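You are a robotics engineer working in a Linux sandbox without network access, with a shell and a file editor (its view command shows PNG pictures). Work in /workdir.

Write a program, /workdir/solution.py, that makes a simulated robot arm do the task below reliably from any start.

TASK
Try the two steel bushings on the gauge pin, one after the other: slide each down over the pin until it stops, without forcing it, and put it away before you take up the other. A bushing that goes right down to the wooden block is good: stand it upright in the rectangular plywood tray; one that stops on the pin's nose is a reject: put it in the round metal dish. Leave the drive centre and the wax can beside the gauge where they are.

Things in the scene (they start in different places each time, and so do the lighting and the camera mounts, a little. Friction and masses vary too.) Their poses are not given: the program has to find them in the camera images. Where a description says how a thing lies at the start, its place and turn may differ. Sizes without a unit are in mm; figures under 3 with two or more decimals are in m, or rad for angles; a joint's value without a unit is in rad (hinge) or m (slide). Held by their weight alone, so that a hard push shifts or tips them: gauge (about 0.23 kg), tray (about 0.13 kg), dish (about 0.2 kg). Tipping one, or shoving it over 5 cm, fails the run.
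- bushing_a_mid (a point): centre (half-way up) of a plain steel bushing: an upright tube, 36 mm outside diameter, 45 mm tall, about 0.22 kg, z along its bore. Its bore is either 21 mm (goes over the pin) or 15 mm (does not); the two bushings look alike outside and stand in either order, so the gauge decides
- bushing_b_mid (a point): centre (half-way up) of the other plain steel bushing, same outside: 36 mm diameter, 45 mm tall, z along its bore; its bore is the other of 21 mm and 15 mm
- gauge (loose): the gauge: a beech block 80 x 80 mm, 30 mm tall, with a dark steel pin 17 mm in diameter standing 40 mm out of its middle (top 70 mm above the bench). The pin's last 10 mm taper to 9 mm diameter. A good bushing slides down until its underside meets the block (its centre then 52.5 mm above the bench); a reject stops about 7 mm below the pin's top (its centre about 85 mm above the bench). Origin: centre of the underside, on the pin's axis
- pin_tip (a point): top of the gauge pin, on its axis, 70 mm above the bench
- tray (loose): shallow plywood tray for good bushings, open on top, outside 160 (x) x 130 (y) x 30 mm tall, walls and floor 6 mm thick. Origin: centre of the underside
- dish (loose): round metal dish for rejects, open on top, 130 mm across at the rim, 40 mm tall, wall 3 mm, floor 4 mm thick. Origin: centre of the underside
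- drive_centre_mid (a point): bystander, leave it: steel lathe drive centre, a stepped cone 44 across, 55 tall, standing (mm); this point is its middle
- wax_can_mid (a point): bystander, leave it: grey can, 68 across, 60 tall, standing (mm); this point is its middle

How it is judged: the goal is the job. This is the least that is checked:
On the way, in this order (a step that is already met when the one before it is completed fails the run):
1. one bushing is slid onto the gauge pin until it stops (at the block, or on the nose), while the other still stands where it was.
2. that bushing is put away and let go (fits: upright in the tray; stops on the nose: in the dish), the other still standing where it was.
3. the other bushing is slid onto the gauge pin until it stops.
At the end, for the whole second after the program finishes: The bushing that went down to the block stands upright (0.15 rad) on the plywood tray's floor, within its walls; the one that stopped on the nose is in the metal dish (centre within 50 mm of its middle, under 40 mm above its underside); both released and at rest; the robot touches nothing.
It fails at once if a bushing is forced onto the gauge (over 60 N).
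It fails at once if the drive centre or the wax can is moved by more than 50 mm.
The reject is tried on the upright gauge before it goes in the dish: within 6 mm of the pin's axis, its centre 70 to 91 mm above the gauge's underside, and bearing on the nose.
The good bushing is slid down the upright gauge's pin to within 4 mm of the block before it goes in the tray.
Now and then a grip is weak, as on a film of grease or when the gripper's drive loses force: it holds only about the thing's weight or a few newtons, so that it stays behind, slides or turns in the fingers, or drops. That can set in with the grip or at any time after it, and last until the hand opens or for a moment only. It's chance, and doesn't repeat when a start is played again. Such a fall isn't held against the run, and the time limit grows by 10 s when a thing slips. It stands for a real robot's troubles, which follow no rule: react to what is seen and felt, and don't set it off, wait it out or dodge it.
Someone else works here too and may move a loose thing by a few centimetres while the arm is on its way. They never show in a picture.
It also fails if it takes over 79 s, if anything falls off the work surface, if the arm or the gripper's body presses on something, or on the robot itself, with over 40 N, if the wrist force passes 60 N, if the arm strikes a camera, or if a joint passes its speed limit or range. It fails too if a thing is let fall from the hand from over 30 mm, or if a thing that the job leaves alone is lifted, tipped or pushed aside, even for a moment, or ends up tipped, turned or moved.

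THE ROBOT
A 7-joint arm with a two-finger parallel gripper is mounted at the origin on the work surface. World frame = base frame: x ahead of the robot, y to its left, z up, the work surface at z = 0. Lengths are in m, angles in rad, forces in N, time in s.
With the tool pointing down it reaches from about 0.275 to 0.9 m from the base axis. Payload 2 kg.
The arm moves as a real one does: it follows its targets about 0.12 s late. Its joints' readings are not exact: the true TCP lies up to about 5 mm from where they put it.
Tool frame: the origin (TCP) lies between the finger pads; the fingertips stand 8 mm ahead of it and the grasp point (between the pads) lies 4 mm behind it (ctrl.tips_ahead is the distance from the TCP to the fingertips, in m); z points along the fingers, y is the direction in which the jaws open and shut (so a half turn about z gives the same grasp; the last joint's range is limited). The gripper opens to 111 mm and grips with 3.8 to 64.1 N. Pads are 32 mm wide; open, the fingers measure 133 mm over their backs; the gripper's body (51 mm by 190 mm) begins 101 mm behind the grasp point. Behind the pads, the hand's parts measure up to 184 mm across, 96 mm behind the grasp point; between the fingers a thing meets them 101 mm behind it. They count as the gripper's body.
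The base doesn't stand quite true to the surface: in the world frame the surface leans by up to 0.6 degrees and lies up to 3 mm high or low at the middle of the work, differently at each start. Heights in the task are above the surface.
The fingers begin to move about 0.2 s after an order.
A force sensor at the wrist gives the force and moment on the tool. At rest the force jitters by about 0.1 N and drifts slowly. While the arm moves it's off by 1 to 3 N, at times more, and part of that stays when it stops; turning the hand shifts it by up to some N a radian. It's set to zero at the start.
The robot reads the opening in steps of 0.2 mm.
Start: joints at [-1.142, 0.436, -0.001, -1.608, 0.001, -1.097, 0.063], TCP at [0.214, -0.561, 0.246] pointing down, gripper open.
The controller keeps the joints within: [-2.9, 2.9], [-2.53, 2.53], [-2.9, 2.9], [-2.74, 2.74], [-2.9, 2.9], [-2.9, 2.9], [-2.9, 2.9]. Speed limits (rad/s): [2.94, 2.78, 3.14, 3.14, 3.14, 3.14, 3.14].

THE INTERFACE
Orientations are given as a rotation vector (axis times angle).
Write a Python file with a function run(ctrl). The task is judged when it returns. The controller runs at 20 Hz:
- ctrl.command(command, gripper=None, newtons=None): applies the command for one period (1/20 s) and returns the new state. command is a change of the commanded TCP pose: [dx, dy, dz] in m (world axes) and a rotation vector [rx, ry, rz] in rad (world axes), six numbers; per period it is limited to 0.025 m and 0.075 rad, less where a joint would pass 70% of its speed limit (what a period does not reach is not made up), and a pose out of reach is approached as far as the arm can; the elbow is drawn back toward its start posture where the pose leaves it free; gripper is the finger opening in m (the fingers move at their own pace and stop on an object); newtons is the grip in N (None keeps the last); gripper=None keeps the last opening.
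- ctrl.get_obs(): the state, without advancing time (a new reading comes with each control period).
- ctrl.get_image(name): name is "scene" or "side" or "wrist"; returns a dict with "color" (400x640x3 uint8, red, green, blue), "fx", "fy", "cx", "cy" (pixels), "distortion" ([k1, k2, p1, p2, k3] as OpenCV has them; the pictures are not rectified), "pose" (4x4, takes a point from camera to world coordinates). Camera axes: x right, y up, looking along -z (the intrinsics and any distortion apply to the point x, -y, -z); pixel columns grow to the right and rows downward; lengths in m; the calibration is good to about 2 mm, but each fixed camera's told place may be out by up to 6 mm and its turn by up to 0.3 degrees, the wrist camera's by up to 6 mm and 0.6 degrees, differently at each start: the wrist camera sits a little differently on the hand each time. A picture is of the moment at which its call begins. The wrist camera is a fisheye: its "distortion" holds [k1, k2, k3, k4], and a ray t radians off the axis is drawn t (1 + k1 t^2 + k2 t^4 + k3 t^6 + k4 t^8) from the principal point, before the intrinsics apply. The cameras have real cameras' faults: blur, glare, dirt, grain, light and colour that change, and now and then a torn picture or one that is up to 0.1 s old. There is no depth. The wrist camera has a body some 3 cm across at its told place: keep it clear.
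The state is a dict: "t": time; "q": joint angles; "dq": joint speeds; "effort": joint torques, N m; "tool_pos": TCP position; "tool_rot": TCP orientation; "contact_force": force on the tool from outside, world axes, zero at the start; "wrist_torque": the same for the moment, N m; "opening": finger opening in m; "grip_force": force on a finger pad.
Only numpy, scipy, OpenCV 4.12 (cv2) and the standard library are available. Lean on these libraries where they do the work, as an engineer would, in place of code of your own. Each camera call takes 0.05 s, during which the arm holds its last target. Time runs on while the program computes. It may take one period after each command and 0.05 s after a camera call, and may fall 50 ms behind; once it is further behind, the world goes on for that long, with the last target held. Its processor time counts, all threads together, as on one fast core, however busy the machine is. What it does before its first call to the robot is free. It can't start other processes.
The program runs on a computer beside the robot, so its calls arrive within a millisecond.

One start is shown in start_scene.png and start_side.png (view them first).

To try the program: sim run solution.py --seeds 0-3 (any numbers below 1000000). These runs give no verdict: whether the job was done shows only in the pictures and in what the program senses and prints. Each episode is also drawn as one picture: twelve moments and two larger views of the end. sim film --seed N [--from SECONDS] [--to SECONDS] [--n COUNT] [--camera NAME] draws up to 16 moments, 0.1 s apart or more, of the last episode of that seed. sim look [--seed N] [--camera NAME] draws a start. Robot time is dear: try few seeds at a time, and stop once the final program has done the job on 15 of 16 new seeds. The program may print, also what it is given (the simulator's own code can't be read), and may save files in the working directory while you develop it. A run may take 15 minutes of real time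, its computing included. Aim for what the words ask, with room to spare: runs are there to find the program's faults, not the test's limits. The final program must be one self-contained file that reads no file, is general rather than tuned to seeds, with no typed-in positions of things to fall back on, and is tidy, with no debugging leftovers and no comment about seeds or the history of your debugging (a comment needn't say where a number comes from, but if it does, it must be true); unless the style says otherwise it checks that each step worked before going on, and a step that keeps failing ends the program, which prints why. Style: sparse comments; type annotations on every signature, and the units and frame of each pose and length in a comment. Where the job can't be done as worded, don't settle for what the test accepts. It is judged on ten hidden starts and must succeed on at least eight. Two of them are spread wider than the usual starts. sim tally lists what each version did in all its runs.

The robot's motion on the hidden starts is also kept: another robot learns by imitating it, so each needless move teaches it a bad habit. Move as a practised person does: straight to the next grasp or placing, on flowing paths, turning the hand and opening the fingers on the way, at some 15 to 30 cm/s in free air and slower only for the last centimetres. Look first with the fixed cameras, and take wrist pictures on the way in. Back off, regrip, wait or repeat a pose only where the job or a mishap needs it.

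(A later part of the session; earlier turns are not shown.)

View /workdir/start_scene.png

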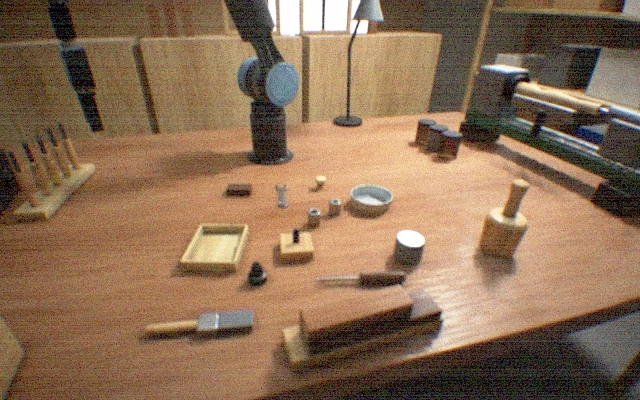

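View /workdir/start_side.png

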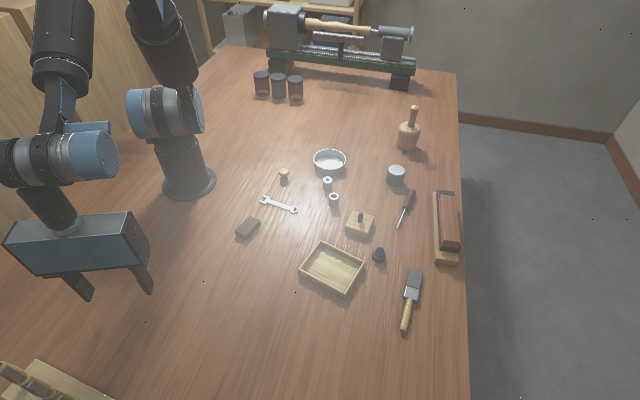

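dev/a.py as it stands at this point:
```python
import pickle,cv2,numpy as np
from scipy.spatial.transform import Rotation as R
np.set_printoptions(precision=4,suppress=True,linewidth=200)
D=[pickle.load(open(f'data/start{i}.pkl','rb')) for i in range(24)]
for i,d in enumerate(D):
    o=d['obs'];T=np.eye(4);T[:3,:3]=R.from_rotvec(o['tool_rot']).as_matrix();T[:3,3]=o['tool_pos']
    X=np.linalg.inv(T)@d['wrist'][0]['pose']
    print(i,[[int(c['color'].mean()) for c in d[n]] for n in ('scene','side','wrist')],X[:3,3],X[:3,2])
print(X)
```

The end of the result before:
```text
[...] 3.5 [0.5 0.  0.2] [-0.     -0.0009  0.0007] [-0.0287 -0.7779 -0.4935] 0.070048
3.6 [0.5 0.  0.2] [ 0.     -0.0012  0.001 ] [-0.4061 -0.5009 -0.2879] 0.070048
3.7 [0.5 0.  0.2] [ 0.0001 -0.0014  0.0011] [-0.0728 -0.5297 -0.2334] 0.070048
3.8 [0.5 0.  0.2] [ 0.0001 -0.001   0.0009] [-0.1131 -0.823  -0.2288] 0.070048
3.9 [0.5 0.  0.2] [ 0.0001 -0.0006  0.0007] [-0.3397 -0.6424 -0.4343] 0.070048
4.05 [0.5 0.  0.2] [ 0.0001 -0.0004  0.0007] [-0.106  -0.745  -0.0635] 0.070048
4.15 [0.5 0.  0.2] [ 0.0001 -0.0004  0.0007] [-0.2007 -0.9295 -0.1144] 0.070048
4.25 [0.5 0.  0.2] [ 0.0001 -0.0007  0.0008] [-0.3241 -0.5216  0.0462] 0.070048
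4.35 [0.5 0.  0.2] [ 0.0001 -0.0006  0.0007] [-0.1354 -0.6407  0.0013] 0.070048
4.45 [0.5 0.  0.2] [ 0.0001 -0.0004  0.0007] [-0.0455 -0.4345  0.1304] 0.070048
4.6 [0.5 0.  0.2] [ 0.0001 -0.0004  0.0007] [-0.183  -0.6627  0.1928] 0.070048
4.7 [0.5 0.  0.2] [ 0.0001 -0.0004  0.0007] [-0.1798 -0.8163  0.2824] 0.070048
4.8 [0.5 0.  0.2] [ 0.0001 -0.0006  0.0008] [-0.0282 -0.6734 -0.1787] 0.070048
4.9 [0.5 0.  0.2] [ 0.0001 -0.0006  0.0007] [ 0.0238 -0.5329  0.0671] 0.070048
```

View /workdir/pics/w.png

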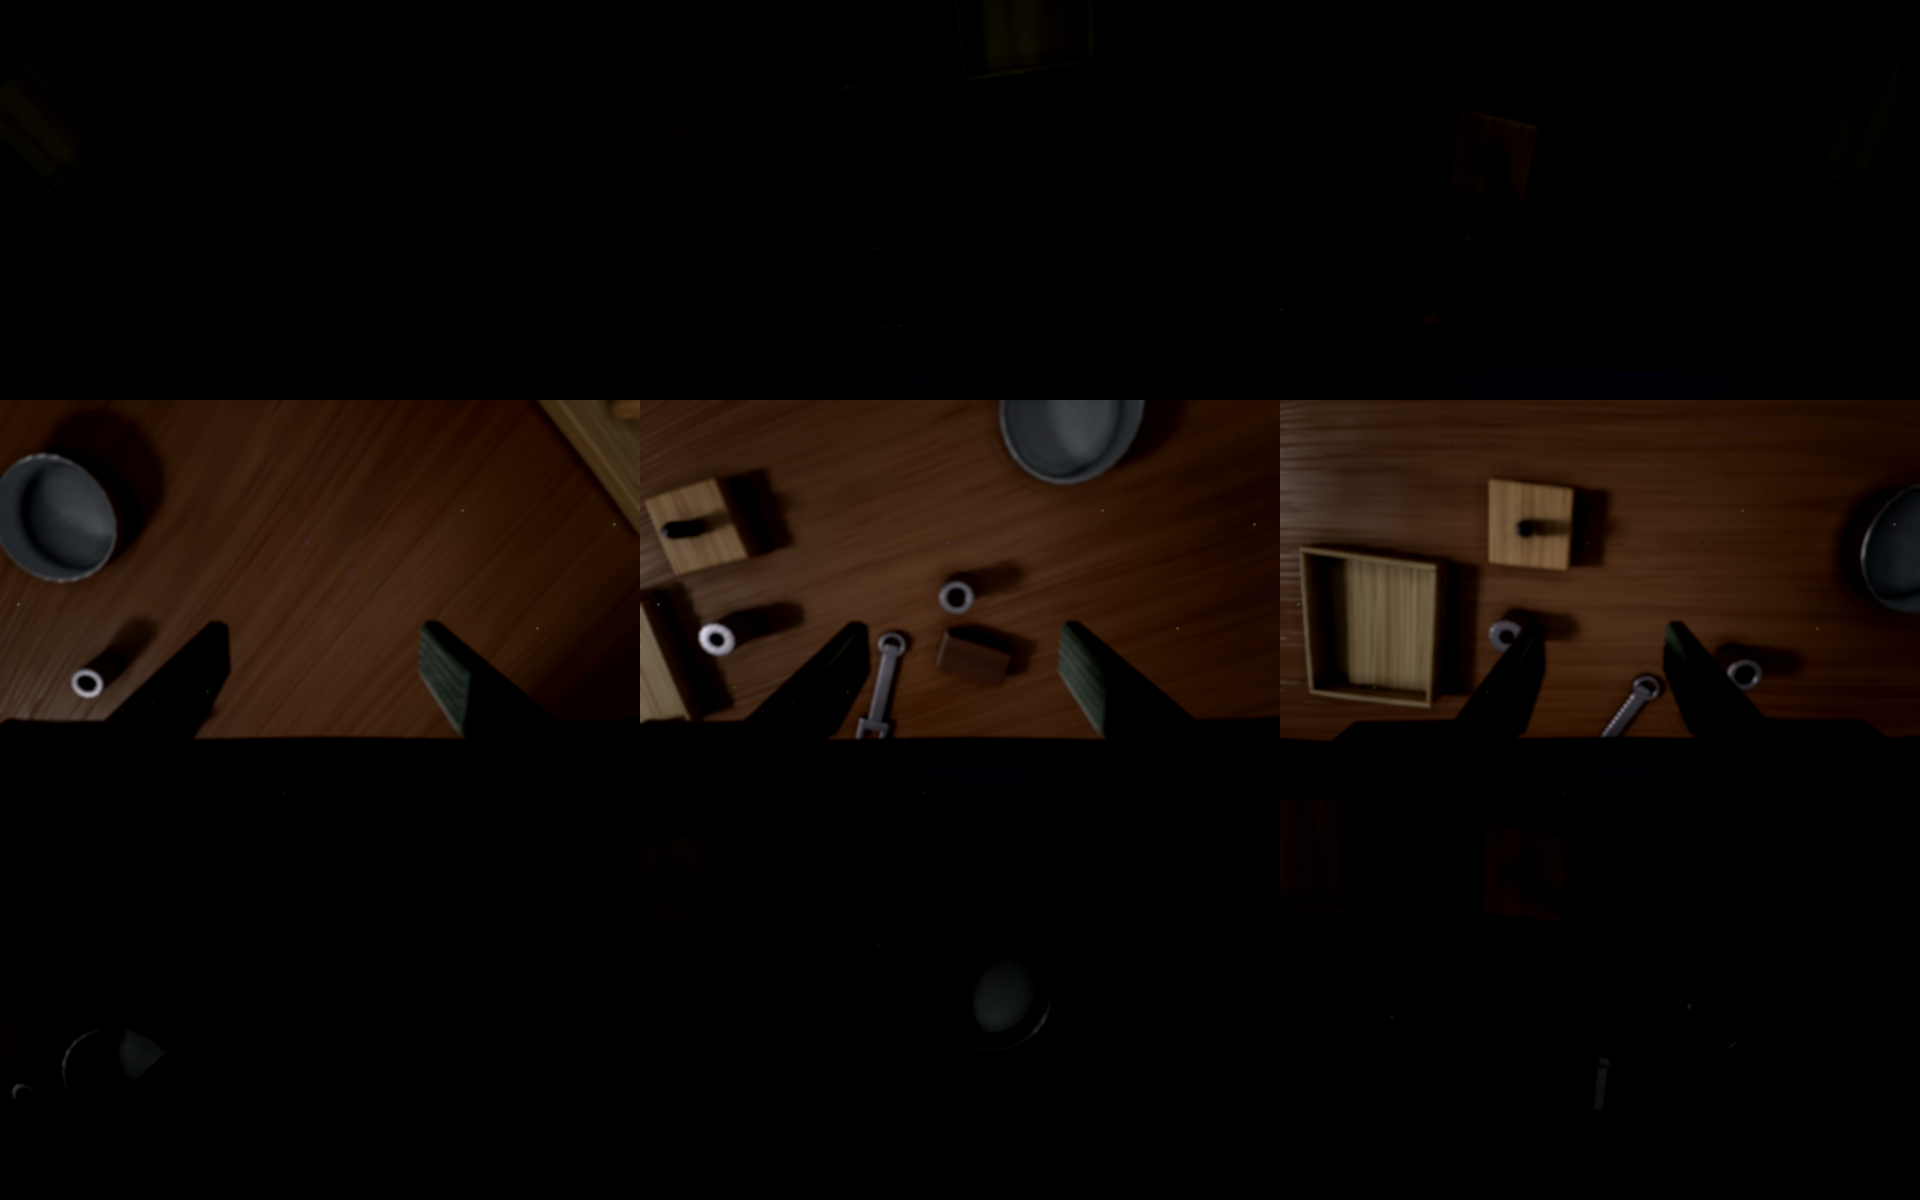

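```bash
cd /workdir; cat > dev/u.py <<'E'
import pickle,cv2,numpy as np
np.set_printoptions(precision=4,suppress=True,linewidth=200)
def load(i): return pickle.load(open(f'/workdir/data/start{i}.pkl','rb'))
def proj(c,P):
    T=c['pose'];q=(P-T[:3,3])@T[:3,:3]
    x=q[...,0]/-q[...,2];y=q[...,1]/q[...,2]
    k=c['distortion'];r=x*x+y*y;g=1+k[0]*r+k[1]*r*r+k[4]*r**3
    return np.stack([c['fx']*x*g+c['cx'],c['fy']*y*g+c['cy']],-1)
def top(c,img,z,res=.002):
    X,Y=np.meshgrid(np.arange(.2,.9,res),np.arange(.55,-.55,-res))
    m=proj(c,np.stack([X,Y,X*0+z],-1)).astype('f')
    return cv2.remap(img,m,None,cv2.INTER_CUBIC)
def grid(ims,n):
    ims=list(ims)
    while len(ims)%n: ims.append(ims[0]*0)
    return np.vstack([np.hstack(ims[i:i+n]) for i in range(0,len(ims),n)])
E
cat > dev/a.py <<'E'
from u import *
ims=[]
for s in (0,4,5,7,15,21):
    d=load(s)
    for n in ('scene','side'):
        im=np.median([c['color'] for c in d[n]],0).astype('u1')
        ims.append(top(d[n][0],im,.04)[...,::-1])
cv2.imwrite('pics/a.png',grid(ims,4))
ims=[]
for s in (0,4,7,21):
    d=load(s)
    for n in ('scene','side'):
        u,v=proj(d[n][0],np.array([.5,0,.03])).astype(int)
        ims.append(cv2.resize(d[n][0]['color'][v-40:v+40,u-75:u+75,::-1],None,fx=6,fy=6,interpolation=cv2.INTER_NEAREST))
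cv2.imwrite('pics/b.png',grid(ims,2))
E
python3 dev/a.py
```

View /workdir/pics/a.png

View /workdir/pics/b.png

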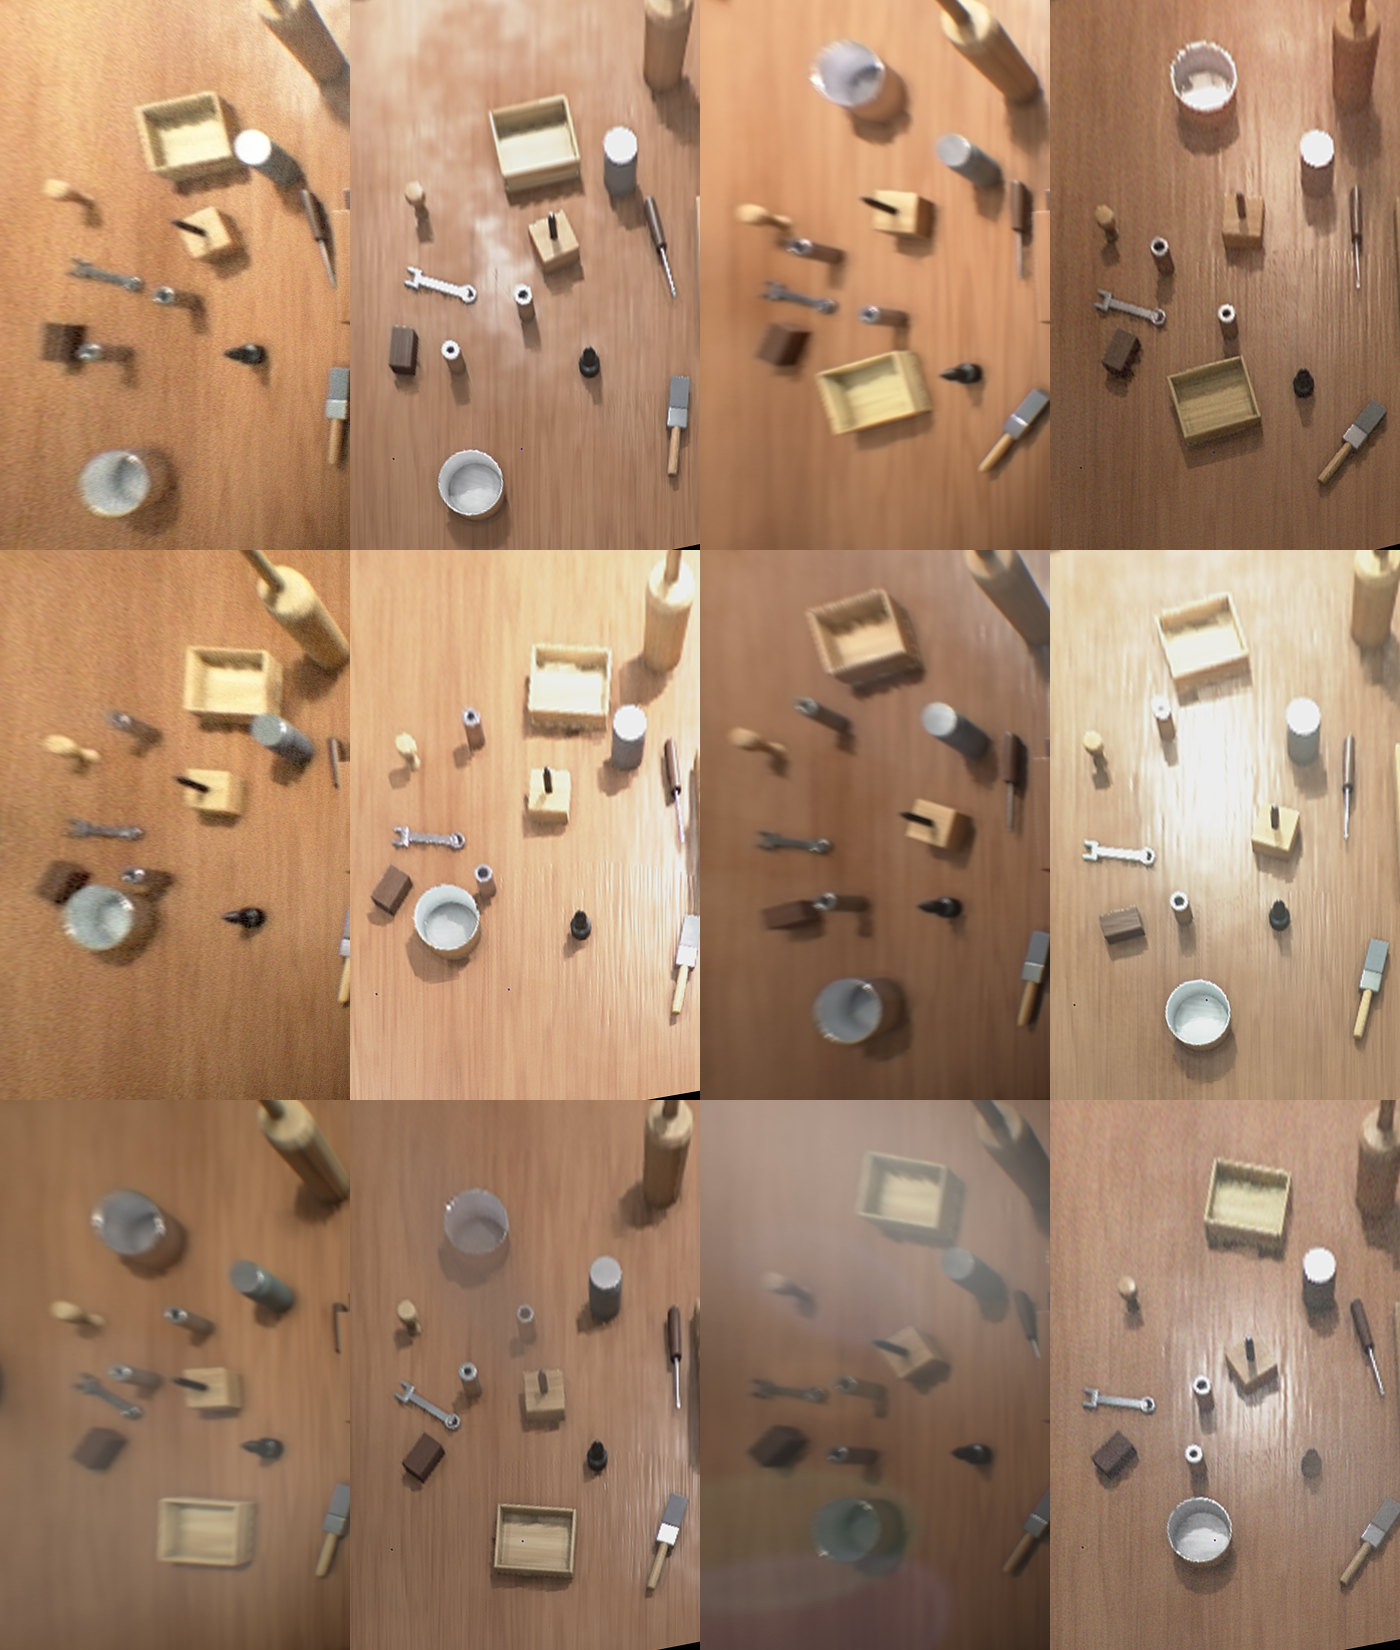

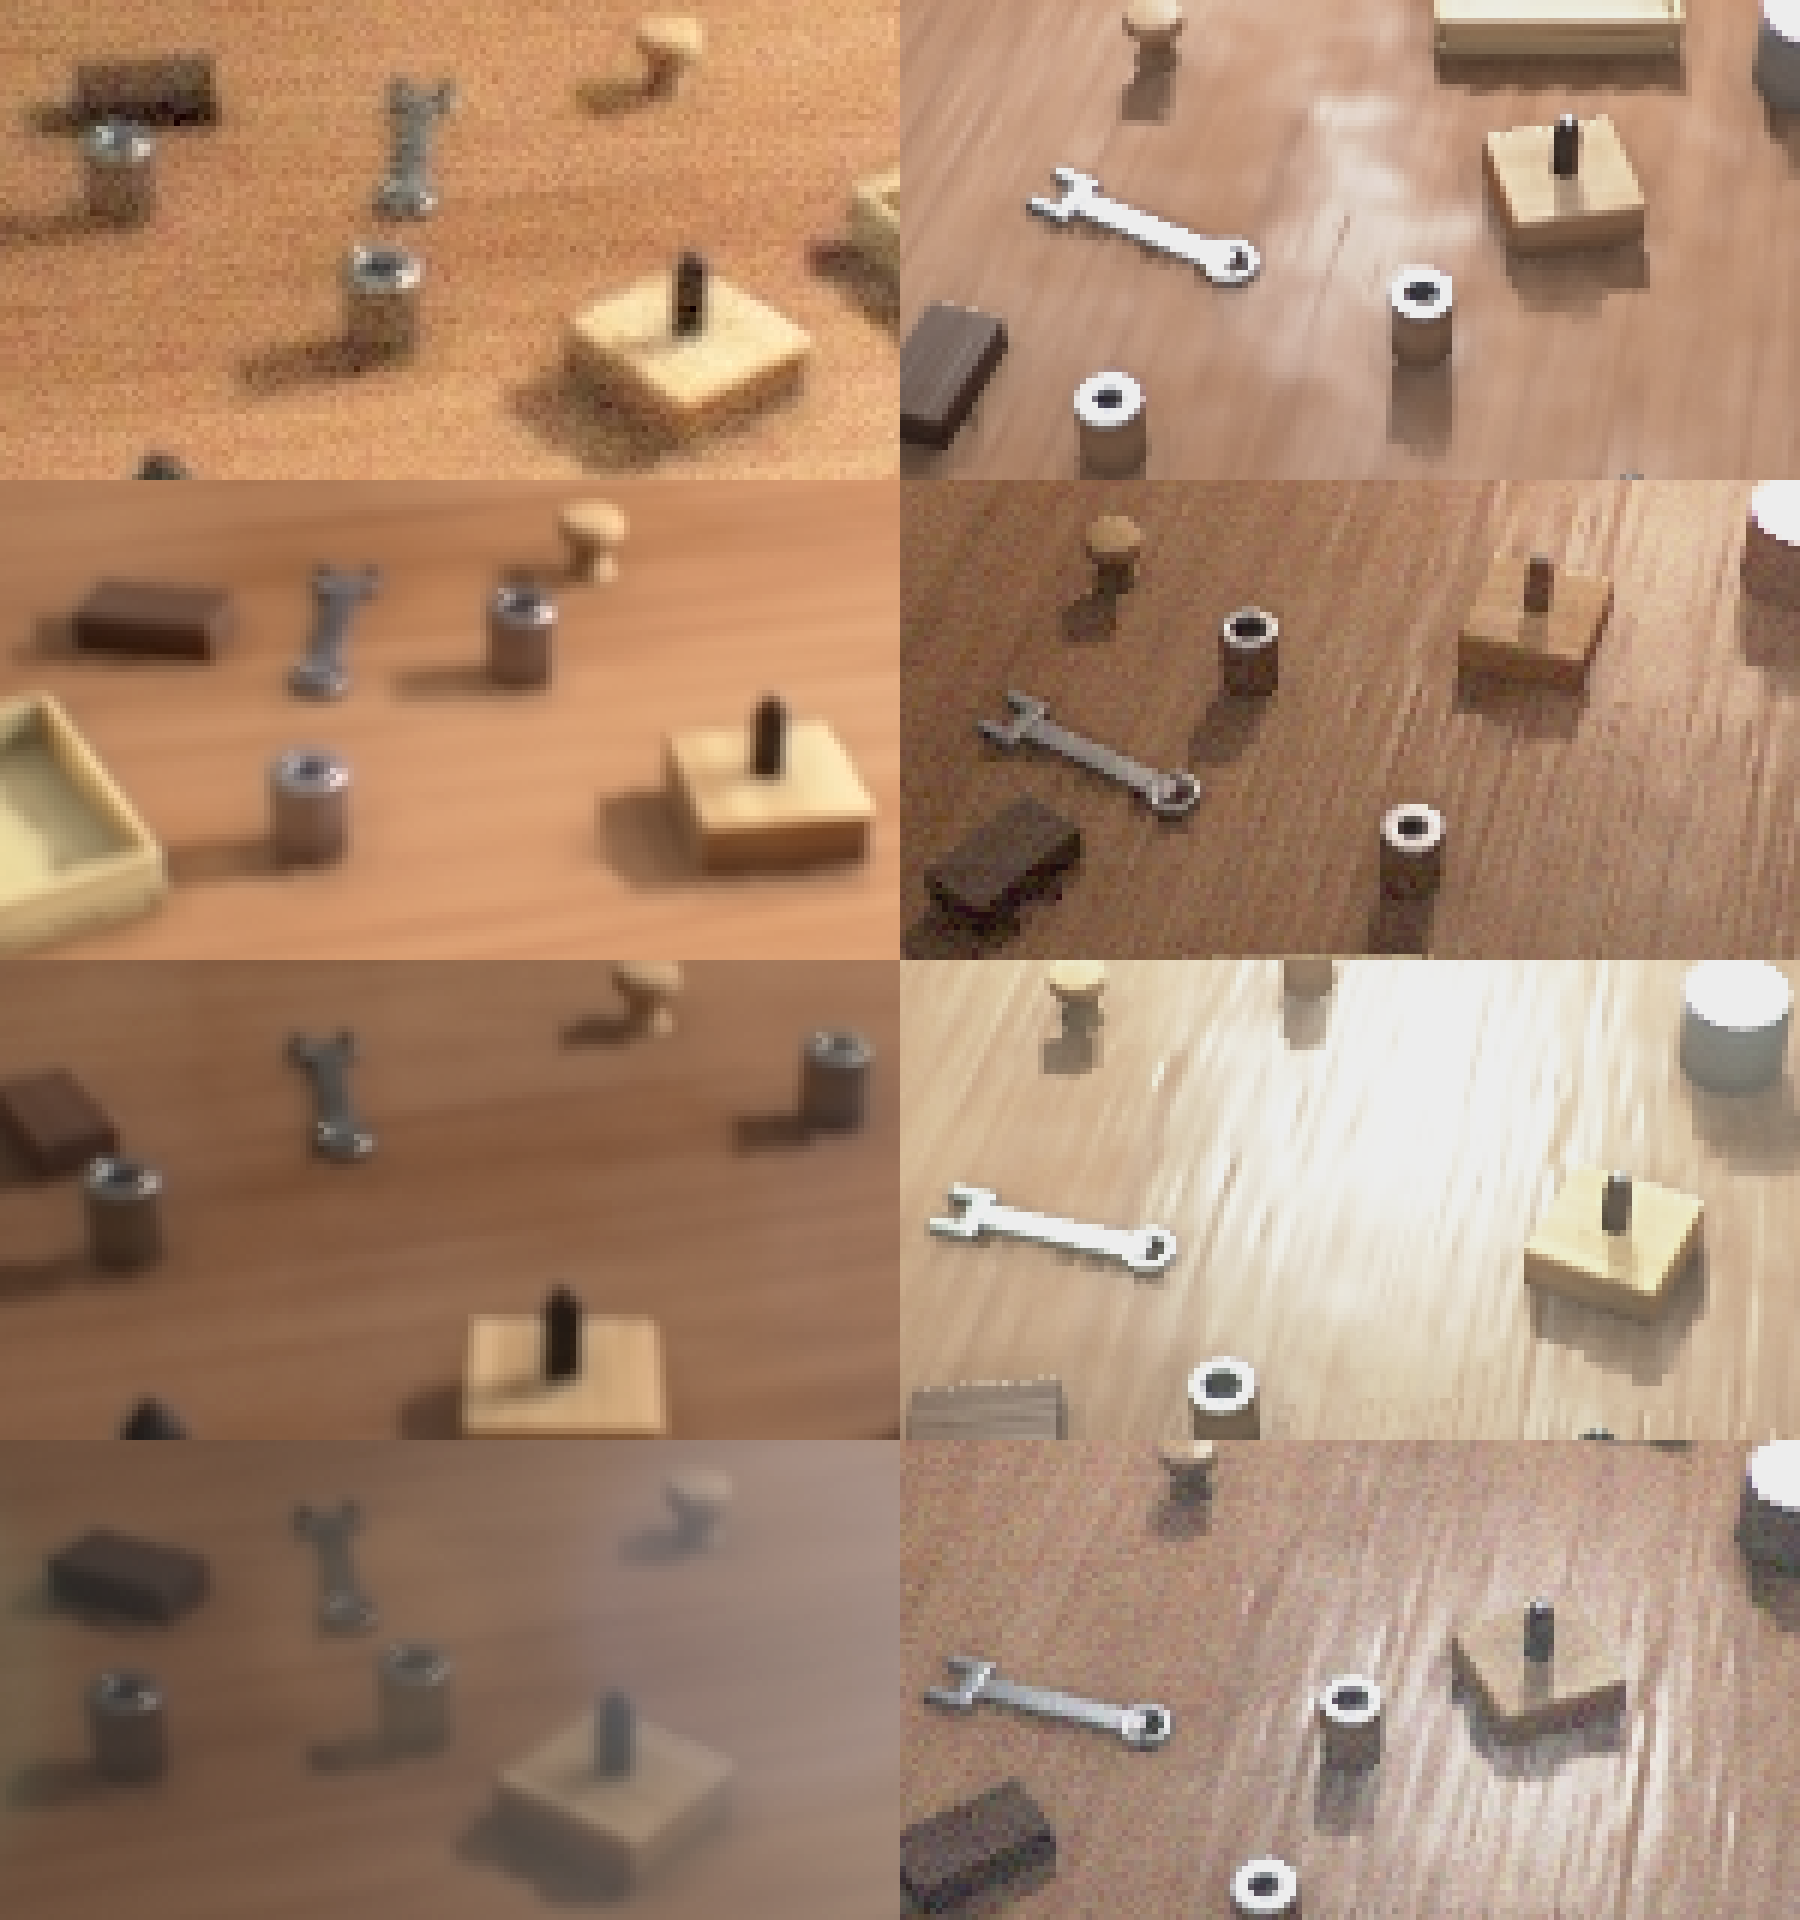

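```bash
cd /workdir; cat > dev/vis.py <<'E'
from __future__ import annotations
from dataclasses import dataclass
from typing import Any, Callable
import cv2
import numpy as np
from scipy import ndimage
from scipy.optimize import least_squares
from scipy.spatial.transform import Rotation
cv2.setNumThreads(1)
Array = np.ndarray
UP = np.array([0.0, 0.0, 1.0])
STEP = 0.004

def turn(yaw):
    c, s = np.cos(yaw), np.sin(yaw)
    return np.array([[c, -s, 0], [s, c, 0], [0, 0, 1.0]])

def line(a, b, weight=1.0):
    a, b = np.asarray(a, float), np.asarray(b, float)
    length = np.linalg.norm(b - a)
    n = max(2, round(length / STEP))
    pts = a + (np.arange(n)[:, None] + 0.5) / n * (b - a)
    return np.c_[pts, np.tile((b - a) / length, (n, 1)), np.full(n, weight)]

def arc(radius, z, middle=0.0, half=np.pi, weight=1.0):
    n = max(6, round(2 * half * radius / STEP))
    a = middle + half * ((2 * np.arange(n) + 1) / n - 1)
    c, s, o = np.cos(a), np.sin(a), np.ones(n)
    return np.c_[radius * c, radius * s, z * o, -s, c, 0 * o, weight * o]

def flanks(eye, r0, z0, r1, z1, weight=1.0):
    side = np.array([-eye[1], eye[0], 0.0]) / np.hypot(eye[0], eye[1])
    return np.vstack([line(s * r0 * side + z0 * UP, s * r1 * side + z1 * UP, weight) for s in (-1, 1)])

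def corners(hx, hy, z):
    return np.array([[hx, hy, z], [-hx, hy, z], [-hx, -hy, z], [hx, -hy, z]])

def rectangle(hx, hy, z, weight=1.0):
    c = corners(hx, hy, z)
    return np.vstack([line(c[i - 1], c[i], weight) for i in range(4)])

def box(eye, hx, hy, h):
    c = corners(hx, hy, 0.0)
    seen = [np.cross(c[i] - c[i - 1], UP) @ (eye - c[i]) > 0 for i in range(4)]
    parts = [rectangle(hx, hy, h)]
    parts += [line(c[i - 1], c[i], 0.4) for i in range(4) if seen[i]]
    parts += [line(c[i], c[i] + h * UP, 0.7) for i in range(4) if seen[i] != seen[(i + 1) % 4]]
    return np.vstack(parts)

def bearing(v): return float(np.arctan2(v[1], v[0]))

def bushing_edges(eye):
    return np.vstack([arc(0.018, 0.045), arc(0.009, 0.045), flanks(eye, 0.018, 0, 0.018, 0.045),
                      arc(0.018, 0, bearing(eye), np.pi / 2, 0.6)])

def gauge_edges(eye):
    return np.vstack([box(eye, 0.04, 0.04, 0.03), flanks(eye, 0.0085, 0.03, 0.0085, 0.06, 4),
                      flanks(eye, 0.0085, 0.06, 0.0045, 0.07, 2), arc(0.0085, 0.03, bearing(eye), np.pi / 2, 2)])

def tray_edges(eye):
    return np.vstack([box(eye, 0.08, 0.065, 0.03), rectangle(0.074, 0.059, 0.03, 0.5)])

def dish_edges(eye):
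    return arc(0.064, 0.04)

def can_edges(eye):
    return np.vstack([arc(0.034, 0.06), flanks(eye, 0.034, 0, 0.034, 0.06), arc(0.034, 0, bearing(eye), np.pi / 2, 0.6)])

@dataclass(frozen=True)
class Shape:
    name: str
    edges: Callable
    rim: float
    yaws: tuple
    radius: float

BUSHING = Shape('bushing', bushing_edges, 0.045, (0.0,), 0.018)
GAUGE = Shape('gauge', gauge_edges, 0.03, tuple(np.arange(9) * np.pi / 18), 0.05)
TRAY = Shape('tray', tray_edges, 0.03, tuple(np.arange(24) * np.pi / 24), 0.09)
DISH = Shape('dish', dish_edges, 0.04, (0.0,), 0.065)
CAN = Shape('can', can_edges, 0.06, (0.0,), 0.034)

class Camera:
    def __init__(self, shot):
        self.focal = np.array([shot['fx'], shot['fy']]); self.centre = np.array([shot['cx'], shot['cy']])
        self.k = shot['distortion']
        self.rot, self.eye = shot['pose'][:3, :3].copy(), shot['pose'][:3, 3].copy()
    def project(self, pts, error=None):
        rot, eye = self.rot, self.eye
        if error is not None:
            rot, eye = cv2.Rodrigues(error[3:])[0] @ rot, eye + error[:3]
        q = (pts - eye) @ rot
        xy = q[..., :2] / q[..., 2:] * (-1, 1)
        r2 = (xy ** 2).sum(-1, keepdims=True)
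        return xy * (1 + r2 * (self.k[0] + r2 * (self.k[1] + r2 * self.k[4]))) * self.focal + self.centre

def features(color):
    lab = cv2.cvtColor(color, cv2.COLOR_RGB2Lab).astype(np.float32)
    lab[..., 1:] = 2.0*CH * cv2.GaussianBlur(lab[..., 1:], (0, 0), 0.8)
    return cv2.GaussianBlur(lab, (0, 0), 0.6)
CH=1.5
def tensor(img):
    gx, gy = cv2.Sobel(img, cv2.CV_32F, 1, 0, scale=1/8), cv2.Sobel(img, cv2.CV_32F, 0, 1, scale=1/8)
    ones = np.ones((1, 3), np.float32)
    return tuple(cv2.transform(a * b, ones) for a, b in ((gx, gx), (gx, gy), (gy, gy)))

def edge_field(img, floor=3.0):
    xx, xy, yy = tensor(img)
    e = xx + yy
    scale = 1 / (np.sqrt((e+1e-3) * (cv2.GaussianBlur(e, (0, 0), 3.0) + floor ** 2)))
    return cv2.merge([(xx - yy) * scale, 2 * xy * scale])

def correlate(field, px, tangent, weight):
    """score for each place of the template origin"""
    half = np.ceil(np.abs(px).max(0)).astype(int) + 1
    angle = 2 * np.arctan2(tangent[:, 1], tangent[:, 0])
    value = -np.c_[np.cos(angle), np.sin(angle)] * (weight / weight.sum())[:, None]
    kernel = np.zeros((2 * half[1] + 1, 2 * half[0] + 1, 2), np.float32)
    base = np.floor(px).astype(int)
    for d in ((0, 0), (0, 1), (1, 0), (1, 1)):
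        share = np.prod(1 - np.abs(base + d - px), axis=1)
        np.add.at(kernel, tuple((base + d + half).T[::-1]), value * share[:, None])
    return cv2.matchTemplate(cv2.copyMakeBorder(field, half[1], half[1], half[0], half[0], cv2.BORDER_CONSTANT), kernel, cv2.TM_CCORR)

AREA = (0.2, 0.92, -0.56, 0.56)
RES = 0.004
def propose(shape, cams, imgs, count):
    xs, ys = np.arange(*AREA[:2], RES), np.arange(*AREA[2:], RES)
    grid = np.dstack([*np.meshgrid(xs, ys), np.full((len(ys), len(xs)), shape.rim)])
    e = shape.edges(np.array([1.0, 0, 1]))
    e = e[(np.abs(e[:, 2] - shape.rim) < 1e-6)]
    fields = [edge_field(cv2.remap(img, c.project(grid).astype(np.float32), None, cv2.INTER_LINEAR, borderMode=cv2.BORDER_REPLICATE)) for c, img in zip(cams, imgs)]
    maps = []
    for yaw in shape.yaws:
        r = turn(yaw)
        scene, side = (correlate(f, (e[:, :3] @ r.T)[:, :2] / RES, e[:, 3:6] @ r.T, e[:, 6]) for f in fields)
        maps.append(side + cv2.dilate(scene, np.ones((7, 9))))
    maps = np.array(maps)
    best = maps.max(0)
    rows, cols = np.nonzero(best == cv2.dilate(best, np.ones((9, 9))))
    order = np.argsort(-best[rows, cols])[:count]
    return [(np.array([xs[c], ys[r], 0.0]), shape.yaws[maps[:, r, c].argmax()], best[r, c]) for r, c in zip(rows[order], cols[order])]

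def outline(shape, cam, pos, yaw):
    r = turn(yaw)
    e = shape.edges((cam.eye - pos) @ r)
    pts = e[:, :3] @ r.T + pos
    px = cam.project(pts)
    tangent = cam.project(pts + 1e-3 * e[:, 3:6] @ r.T) - px
    return px, tangent, e[:, 6] * np.linalg.norm(tangent, axis=1)

def match(shape, cam, field, pos, yaw, reach):
    px, tangent, w = outline(shape, cam, pos, yaw)
    n = np.arange(-reach, reach + 1, 1.0)
    sh = np.stack(np.meshgrid(n, n), -1).reshape(-1, 2)
    angle = 2 * np.arctan2(tangent[:, 1], tangent[:, 0])
    value = (-np.c_[np.cos(angle), np.sin(angle)] * (w / w.sum())[:, None]).astype(np.float32)
    def score(sh):
        s = cv2.remap(field, (sh[:, None] + px).astype(np.float32), None, cv2.INTER_LINEAR)
        return s.reshape(len(sh), -1) @ value.ravel()
    s = score(sh); b = sh[s.argmax()]
    n = np.arange(-0.75, 0.8, 0.125)
    sh = b + np.stack(np.meshgrid(n, n), -1).reshape(-1, 2)
    s = score(sh)
    return s.max(), sh[s.argmax()]
E
cat > dev/t1.py <<'E'
from u import *
from vis import *
import time,sys
out=[]
for s in range(24):
    d=load(s);t=time.process_time()
    cams=[Camera(d[n][0]) for n in ('scene','side')]
    col=[np.mean([c['color'] for c in d[n]],0).astype('u1') for n in ('scene','side')]
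    imgs=[features(c) for c in col]; F=[edge_field(i) for i in imgs]
    txt=''
    for sh,k in ((BUSHING,2),(GAUGE,1),(TRAY,1),(DISH,1),(CAN,1)):
        res=[]
        for j,(p,y,sc) in enumerate(propose(sh,cams,imgs,12 if k==2 else 4)):
            m=[match(sh,c,f,p,y,r) for c,f,r in zip(cams,F,(5,2))]
            res.append((m[0][0]+m[1][0],j,p,y,m))
        res.sort(key=lambda r:-r[0])
        txt+=f' | {sh.name} '+' '.join(f'{r[4][0][0]:.2f}+{r[4][1][0]:.2f}({r[1]})' for r in res[:k+1])
        for r in res[:k]:
            for c,im,m in zip(cams,col,r[4]):
                for u in outline(sh,c,r[2],r[3])[0]+m[1]: 
                    if 0<u[0]<639 and 0<u[1]<399: im[round(u[1]),round(u[0])]=(0,255,0)
    print(s,f'{time.process_time()-t:.2f}',txt)
    out.append(col[1][100:340,190:480,::-1])
cv2.imwrite('pics/a.png',grid(out,6))
E
OMP_NUM_THREADS=1 OPENBLAS_NUM_THREADS=1 python3 dev/t1.py
```

View /workdir/pics/a.png

```text
0 0.76  | bushing 0.81+0.99(0) 0.67+1.08(1) 0.57+0.56(2) | gauge 1.05+1.24(0) 0.29+0.29(1) | tray 1.01+1.15(0) 0.55+0.75(1) | dish 1.36+1.67(0) 0.83+0.71(1) | can 1.26+1.40(0) 0.35+0.44(1)
1 0.60  | bushing 0.74+1.06(1) 0.43+1.00(2) 0.42+0.77(0) | gauge 0.91+1.18(0) 0.33+0.19(3) | tray 0.93+1.03(0) 0.55+0.63(3) | dish 1.18+1.41(0) 0.62+0.79(1) | can 0.83+1.10(0) 0.43+0.49(3)
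2 0.62  | bushing 0.62+1.07(1) 0.48+1.00(2) 0.60+0.76(0) | gauge 1.01+1.22(0) 0.54+0.32(2) | tray 1.05+1.17(0) 0.58+0.66(1) | dish 1.28+1.42(0) 0.75+0.58(1) | can 0.98+1.37(0) 0.50+0.48(1)
3 0.88  | bushing 0.70+1.15(2) 0.63+1.17(1) 0.57+0.74(0) | gauge 0.96+1.07(0) 0.40+0.22(1) | tray 0.99+1.07(0) 0.58+0.54(1) | dish 1.31+1.55(0) 0.91+0.72(1) | can 1.14+1.37(0) 0.40+0.75(1)
4 0.62  | bushing 0.82+1.07(0) 0.60+1.07(2) 0.52+0.66(1) | gauge 1.05+1.03(0) 0.46+0.22(2) | tray 0.95+1.12(0) 0.57+0.59(1) | dish 1.18+1.34(0) 0.96+0.40(3) | can 1.11+1.39(0) 0.34+0.73(2)
5 0.60  | bushing 0.72+1.07(2) 0.59+0.99(1) 0.42+0.72(0) | gauge 0.91+1.18(0) 0.27+0.20(1) | tray 0.91+0.99(0) 0.60+0.70(1) | dish 1.21+1.59(0) 0.78+0.69(1) | can 0.91+1.37(0) 0.23+0.71(2)
6 0.60  | bushing 0.89+1.07(0) 0.68+0.97(2) 0.49+0.71(1) | gauge 1.07+1.19(0) 0.19+0.42(3) | tray 1.02+1.08(0) 0.45+0.54(1) | dish 1.45+1.48(0) 0.78+0.73(1) | can 1.23+1.29(0) 0.48+0.48(3)
7 0.63  | bushing 0.69+1.06(0) 0.75+0.81(2) 0.46+0.54(1) | gauge 1.13+1.14(0) 0.33+0.44(3) | tray 1.04+1.10(0) 0.67+0.76(1) | dish 1.30+1.57(0) 0.90+0.70(1) | can 1.22+1.37(0) 0.36+0.49(2)
8 0.72  | bushing 0.71+1.07(0) 0.61+0.95(1) 0.45+0.65(2) | gauge 0.94+1.19(0) 0.29+0.29(1) | tray 1.21+1.22(0) 0.71+0.63(1) | dish 1.25+1.66(0) 1.05+0.89(2) | can 1.25+1.43(0) 0.56+0.25(1)
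9 0.70  | bushing 0.74+1.12(0) 0.69+1.01(1) 0.42+0.60(2) | gauge 1.01+1.21(0) 0.39+0.39(2) | tray 0.97+1.11(0) 0.41+0.58(2) | dish 1.12+1.37(0) 0.81+0.61(1) | can 0.95+1.31(0) 0.33+0.66(1)
10 0.63  | bushing 0.82+1.05(1) 0.80+1.07(0) 0.53+0.71(2) | gauge 1.08+1.05(0) 0.28+0.46(1) | tray 0.98+0.89(0) 0.55+0.41(1) | dish 1.23+1.38(0) 0.84+0.58(1) | can 1.27+1.23(0) 0.55+0.46(2)
11 0.73  | bushing 0.77+1.07(0) 0.62+1.06(1) 0.42+0.76(8) | gauge 1.07+1.35(0) 0.37+0.34(1) | tray 0.97+1.12(0) 0.41+0.58(2) | dish 1.18+1.50(0) 0.77+0.59(1) | can 0.98+1.37(0) 0.50+0.81(1)
12 0.79  | bushing 0.77+1.05(0) 0.50+0.88(1) 0.42+0.72(4) | gauge 0.95+1.18(0) 0.25+0.40(3) | tray 0.95+1.12(0) 0.58+0.73(1) | dish 1.37+1.69(0) 0.54+0.71(1) | can 0.69+1.27(0) 0.38+0.49(3)
13 0.62  | bushing 0.71+1.02(1) 0.56+1.06(2) 0.54+0.72(0) | gauge 1.05+1.30(0) 0.15+0.34(2) | tray 0.88+1.08(0) 0.54+0.71(1) | dish 1.31+1.53(0) 0.81+0.74(1) | can 1.03+1.30(0) 0.31+0.63(2)
14 0.59  | bushing 0.77+1.06(1) 0.63+1.07(2) 0.54+0.75(0) | gauge 1.06+1.23(0) 0.40+0.32(1) | tray 0.94+1.08(0) 0.66+0.76(1) | dish 1.25+1.60(0) 0.78+0.71(1) | can 1.02+1.17(0) 0.27+0.71(2)
15 0.58  | bushing 0.74+1.04(2) 0.69+1.02(0) 0.58+0.71(1) | gauge 0.99+1.17(0) 0.99+0.49(1) | tray 0.87+0.90(0) 0.36+0.65(1) | dish 1.17+1.35(0) 0.55+0.41(2) | can 1.00+1.29(0) 0.31+0.49(1)
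16 0.61  | bushing 0.69+1.07(0) 0.56+1.07(1) 0.47+0.66(2) | gauge 1.08+1.23(0) 0.22+0.25(1) | tray 1.01+1.16(0) 0.60+0.82(1) | dish 1.21+1.47(0) 0.65+0.76(2) | can 1.04+1.35(0) 0.18+0.80(2)
17 0.64  | bushing 0.91+1.01(0) 0.78+0.91(2) 0.58+0.58(1) | gauge 1.04+1.25(0) 0.38+0.28(1) | tray 1.15+1.10(0) 0.68+0.76(1) | dish 1.33+1.50(0) 0.99+0.81(1) | can 1.33+1.29(0) 0.49+0.29(2)
18 0.59  | bushing 0.90+1.08(0) 0.61+0.95(1) 0.47+0.67(2) | gauge 0.97+1.30(0) 0.48+0.48(2) | tray 1.05+1.17(0) 0.67+0.61(1) | dish 1.18+1.42(0) 0.66+0.46(1) | can 0.89+1.35(0) 0.40+0.59(1)
19 0.75  | bushing 0.73+1.09(0) 0.57+1.07(1) 0.46+0.64(2) | gauge 1.01+1.11(0) 1.01+0.42(3) | tray 0.98+1.09(0) 0.48+0.59(3) | dish 1.29+1.45(0) 0.79+0.60(1) | can 1.28+1.40(0) 0.35+0.60(2)
20 0.75  | bushing 0.67+1.11(2) 0.69+1.07(1) 0.55+0.70(0) | gauge 1.05+1.13(0) 0.29+0.14(1) | tray 0.94+1.04(0) 0.59+0.91(1) | dish 1.31+1.54(0) 0.85+0.66(1) | can 1.17+1.38(0) 0.46+0.61(1)
21 0.76  | bushing 0.71+1.04(0) 0.77+0.95(1) 0.40+0.66(4) | gauge 0.99+1.02(0) 0.34+0.29(1) | tray 0.99+1.06(0) 0.66+0.73(1) | dish 1.04+1.40(0) 0.88+0.82(1) | can 0.83+1.32(0) 0.38+0.61(3)
22 0.76  | bushing 0.86+1.06(0) 0.71+1.08(1) 0.60+0.65(2) | gauge 1.05+1.36(0) 0.34+0.37(1) | tray 0.93+0.99(0) 0.53+0.57(1) | dish 1.50+1.52(0) 0.74+0.72(1) | can 1.03+1.27(0) 0.70+0.48(2)
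23 0.78  | bushing 0.83+0.98(1) 0.72+1.00(2) 0.68+0.66(0) | gauge 1.03+1.23(0) 0.36+0.33(1) | tray 0.98+1.09(0) 0.53+0.51(1) | dish 1.29+1.45(0) 0.87+0.57(1) | can 1.33+1.36(0) 0.40+0.58(1)
```

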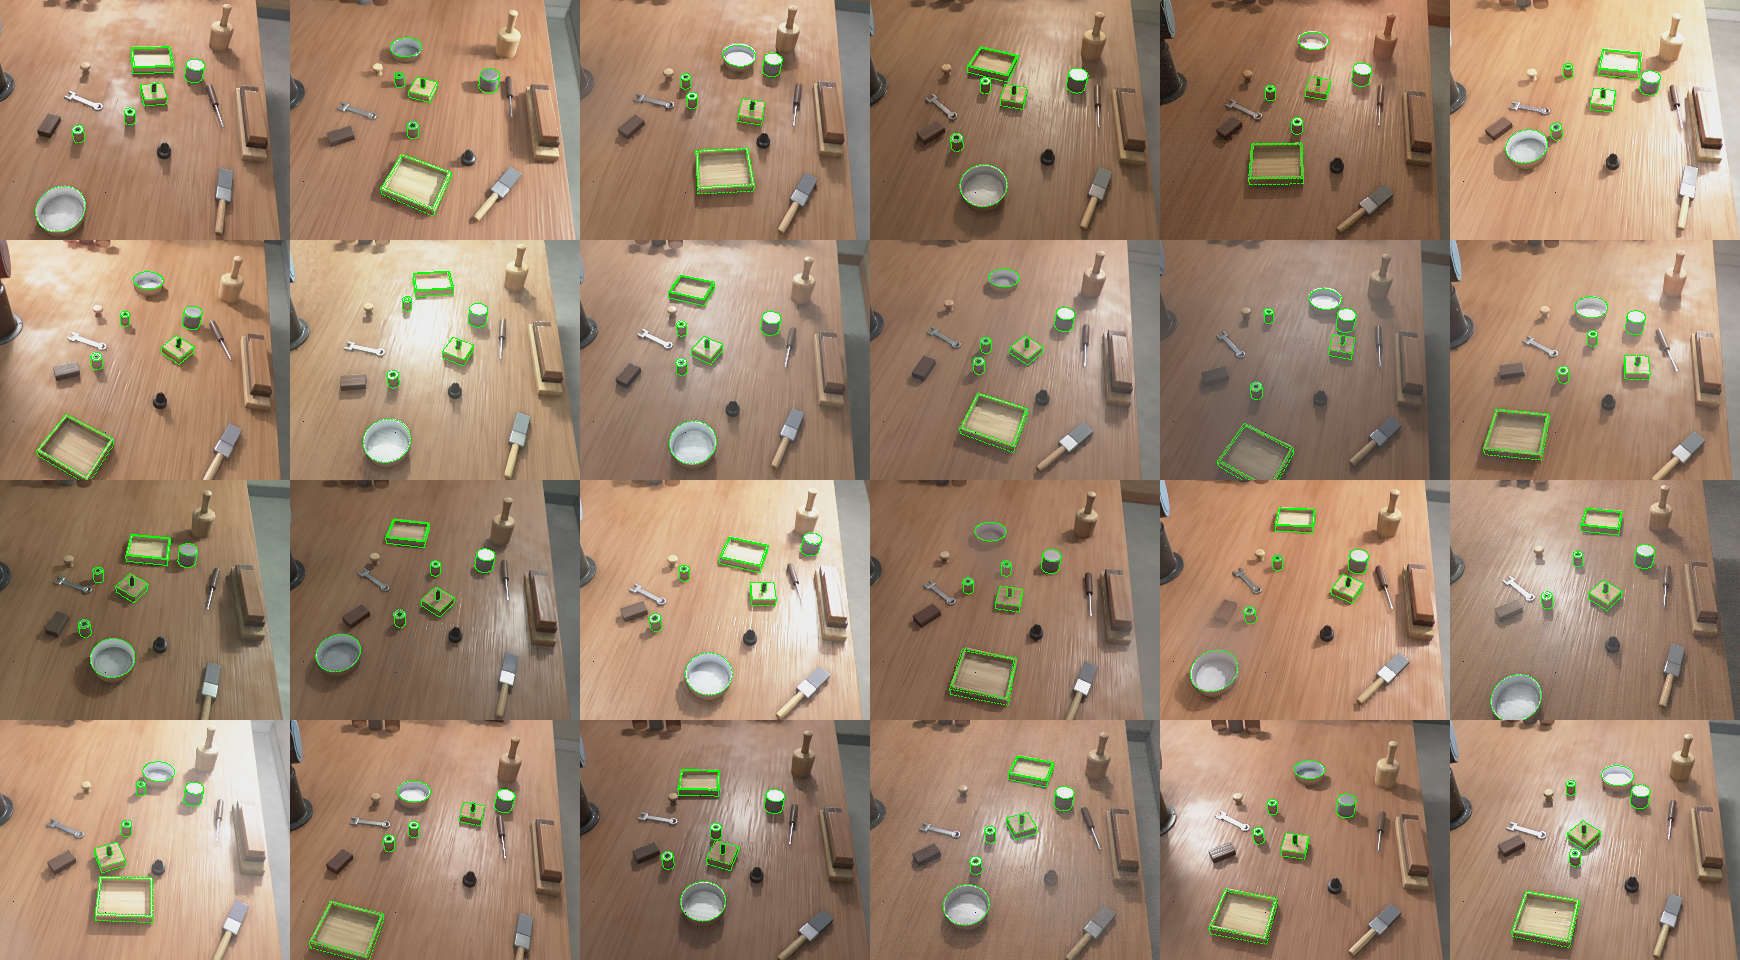

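```bash
cd /workdir; cat >> dev/vis.py <<'E'

def best_yaw(shape, cams, F, p, y, reach):
    if len(shape.yaws) == 1: return y
    ys = y + np.array([-1, 0, 1]) * 0.09
    s = [sum(match(shape, c, f, p, a, r)[0] for c, f, r in zip(cams, F, reach)) for a in ys]
    a, b, _ = np.polyfit(ys - y, s, 2)
    return y + (np.clip(-b / (2 * a), -0.12, 0.12) if a < 0 else 0)

def survey(cams, col):
    imgs = [features(c) for c in col]; F = [edge_field(i) for i in imgs]
    things = []
    for sh, k in ((GAUGE, 1), (TRAY, 1), (DISH, 1), (CAN, 1), (BUSHING, 2)):
        res = []
        for p, y, sc in propose(sh, cams, imgs, 8 if k == 2 else 2):
            m = [match(sh, c, f, p, y, r) for c, f, r in zip(cams, F, (5, 2))]
            res.append((m[0][0] + m[1][0], p, y))
        res.sort(key=lambda r: -r[0])
        for _, p, y in res[:k]:
            y = best_yaw(sh, cams, F, p, y, (5, 2))
            px = [c.project(p + sh.rim * UP) + match(sh, c, f, p, y, r)[1] for c, f, r in zip(cams, F, (5, 2))]
            things.append((sh, p, y, px))
    seen = np.array([t[3] for t in things]); rim = np.array([t[0].rim for t in things])
    sig = np.r_[np.tile([.003] * 3 + [.0025] * 3, 2), 0.002, .005, .005]
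    def places(x):
        xy = x[15:].reshape(-1, 2)
        return np.c_[xy, x[12] + (xy - (0.5, 0)) @ x[13:15]]
    def res(x):
        P = places(x) + rim[:, None] * UP
        return np.r_[np.concatenate([(c.project(P, x[6 * i:6 * i + 6]) - seen[:, i]).ravel() for i, c in enumerate(cams)]) / 0.3, x[:15] / sig]
    fit = least_squares(res, np.r_[np.zeros(15), np.ravel([t[1][:2] for t in things])], x_scale=0.003, loss='soft_l1', f_scale=2)
    x = fit.x
    for i, c in enumerate(cams):
        c.rot, c.eye = cv2.Rodrigues(x[6 * i + 3:6 * i + 6])[0] @ c.rot, c.eye + x[6 * i:6 * i + 3]
    return [(t[0], p, t[2]) for t, p in zip(things, places(x))], x, fit
E
cat > dev/t2.py <<'E'
from u import *
from vis import *
R=[];P=[]
for s in range(24):
    d=load(s)
    cams=[Camera(d[n][0]) for n in ('scene','side')]
    col=[np.mean([c['color'] for c in d[n]],0).astype('u1') for n in ('scene','side')]
    th,x,fit=survey(cams,col)
    R.append(fit.fun[:24].reshape(2,6,2)*.3);P.append([t[1] for t in th])
    print(s,(x[:15]*1000).round(1))
R=np.array(R);print(R.mean(0).reshape(2,-1),'\n',R.std(0).reshape(2,-1))
P=np.array(P);print(P.min(0),P.max(0))
C=np.linalg.inv(fit.jac.T@fit.jac);print(np.sqrt(np.diag(C))*1000)
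E
OMP_NUM_THREADS=1 OPENBLAS_NUM_THREADS=1 python3 dev/t2.py
```

```text
0 [ 1.9  0.1 -2.  -1.2 -1.5  0.1 -1.9 -0.1 -0.4  0.6  0.6  0.7  1.  -0.6  0.4]
1 [ 1.  -2.   0.9 -0.3  3.8 -0.7 -1.   2.   0.2  1.1 -1.3  2.1 -0.5  4.3 -0. ]
2 [ 0.8 -0.1  0.7 -1.5  0.5 -0.  -0.8  0.1 -0.7  0.1  1.   0.4  0.   4.   4.3]
3 [ 0.3 -1.7  1.1 -0.7  3.1  0.  -0.3  1.7  0.   1.5 -0.5  0.8 -0.5  7.3 -0.8]
4 [ 0.3  1.  -2.7 -0.  -1.9  0.  -0.3 -1.   0.7  0.9  0.1 -0.3  0.8 -1.5 -4.5]
5 [ 0.4  0.2  0.9  0.   0.1  0.7 -0.4 -0.2 -0.7 -0.6  0.8 -0.6 -0.1  1.5  1.2]
6 [-1.4  2.2 -2.5 -0.4  0.7 -4.1  1.4 -2.2  0.7  0.4 -1.2  1.8  0.7  4.6 -1.9]
7 [ 0.6 -0.2  0.7 -1.8  0.3  1.4 -0.6  0.2 -1.   0.7  1.2 -1.1  0.1  4.6  2.3]
8 [-0.7 -2.   2.5  1.6  2.8  1.6  0.7  2.   0.7  0.9 -1.4 -1.1 -1.4 -0.4 -5.9]
9 [-0.4 -0.   0.2  1.2  0.6  1.   0.4  0.   0.4  0.5 -0.4 -1.2 -0.3  0.2 -6.9]
10 [-2.3  2.5 -0.4 -1.3  1.  -2.7  2.3 -2.5  0.   0.1 -1.5  0.5  0.2  1.3  1.8]
11 [ 0.9  0.   1.3  2.   1.1  1.6 -0.9 -0.  -1.4 -1.2  1.  -1.1  0.   5.8 -6.3]
12 [-1.9  0.3  3.3  2.   0.2  1.9  1.9 -0.3 -0.6 -1.5  0.  -3.1 -1.1 -3.6 -1.9]
13 [-0.4 -0.2  1.8 -0.4  0.1  0.2  0.4  0.2 -0.2 -0.8 -0.4 -0.2 -0.7 -5.1  6.4]
14 [-0.1 -1.1 -0.3 -1.7  0.3  0.2  0.1  1.1  1.1  2.4  0.   0.3 -0.4  1.4  0.9]
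15 [-0.6 -0.8  2.4 -0.8  2.1 -0.   0.6  0.8 -0.4  0.2 -0.7  0.1 -0.8  0.8  3.5]
16 [-0.2 -1.4  2.  -1.2 -0.1  3.2  0.2  1.4 -0.   0.8  1.  -2.5 -0.9 -0.4  4.2]
17 [ 0.2 -0.5  2.3 -1.7  3.1  0.6 -0.2  0.5 -1.2  0.7 -0.3 -0.3 -0.4  5.6  2.3]
18 [ 0.   0.5  2.7  1.8  1.5  0.7 -0.  -0.5 -2.  -1.8  0.1 -1.  -0.2  1.9 -4.2]
19 [ 0.5 -0.2 -0.6 -1.9 -0.1 -0.6 -0.5  0.2  0.   0.6  1.1  0.9  0.2  5.3  5. ]
20 [  0.3  -1.   -0.3   0.9   1.4   1.6  -0.3   1.    0.4   1.5   0.2  -1.   -0.    8.1 -12.1]
21 [-0.6  0.5 -2.1 -1.  -0.3  0.   0.6 -0.5  1.2  2.5 -1.  -0.5  0.4 -0.8 -4.1]
22 [-0.7 -0.4  1.2  0.8  1.   0.1  0.7  0.4  0.  -0.2 -0.6 -0.2 -0.5  0.  -1.2]
23 [-1.8 -0.1 -0.6 -0.6  1.  -0.6  1.8  0.1  1.8  2.1 -0.7 -0.2 -0.5  3.9 -1.8]
[[ 0.0661  0.1036 -0.0422 -0.0897 -0.1153 -0.1095  0.0056  0.0342  0.0314 -0.0601  0.042   0.0789]
 [-0.1048  0.0715  0.1021 -0.0665  0.0888 -0.1232 -0.0327 -0.0051  0.0253  0.0568 -0.0441  0.0343]] 
 [[0.0781 0.1928 0.1488 0.3301 0.1019 0.3296 0.0664 0.1731 0.09   0.2537 0.1292 0.2629]
 [0.1181 0.1468 0.2469 0.2505 0.1488 0.199  0.1425 0.1858 0.1365 0.1216 0.1292 0.1578]]
[[ 0.4985 -0.1366 -0.0015]
 [ 0.3866 -0.3977 -0.004 ]
 [ 0.3474 -0.4403 -0.0031]
 [ 0.6869  0.1583 -0.0026]
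 [ 0.4124 -0.1743 -0.0012]
 [ 0.3925 -0.1936 -0.0019]] [[0.718  0.1678 0.002 ]
 [0.6378 0.4076 0.0019]
 [0.6162 0.4108 0.0039]
 [0.8784 0.3078 0.0031]
 [0.5681 0.2134 0.0011]
 [0.5493 0.23   0.001 ]]
[2.8143 2.6256 2.3403 2.2084 2.1408 2.1948 2.8158 2.6247 2.857  2.0858 2.3167 2.2766 1.8661 4.414  3.2653 3.7454 3.3921 3.4945 2.8894 4.0564 4.601  3.6617 4.0768 4.4017 4.2894 3.6395 3.1452]
```

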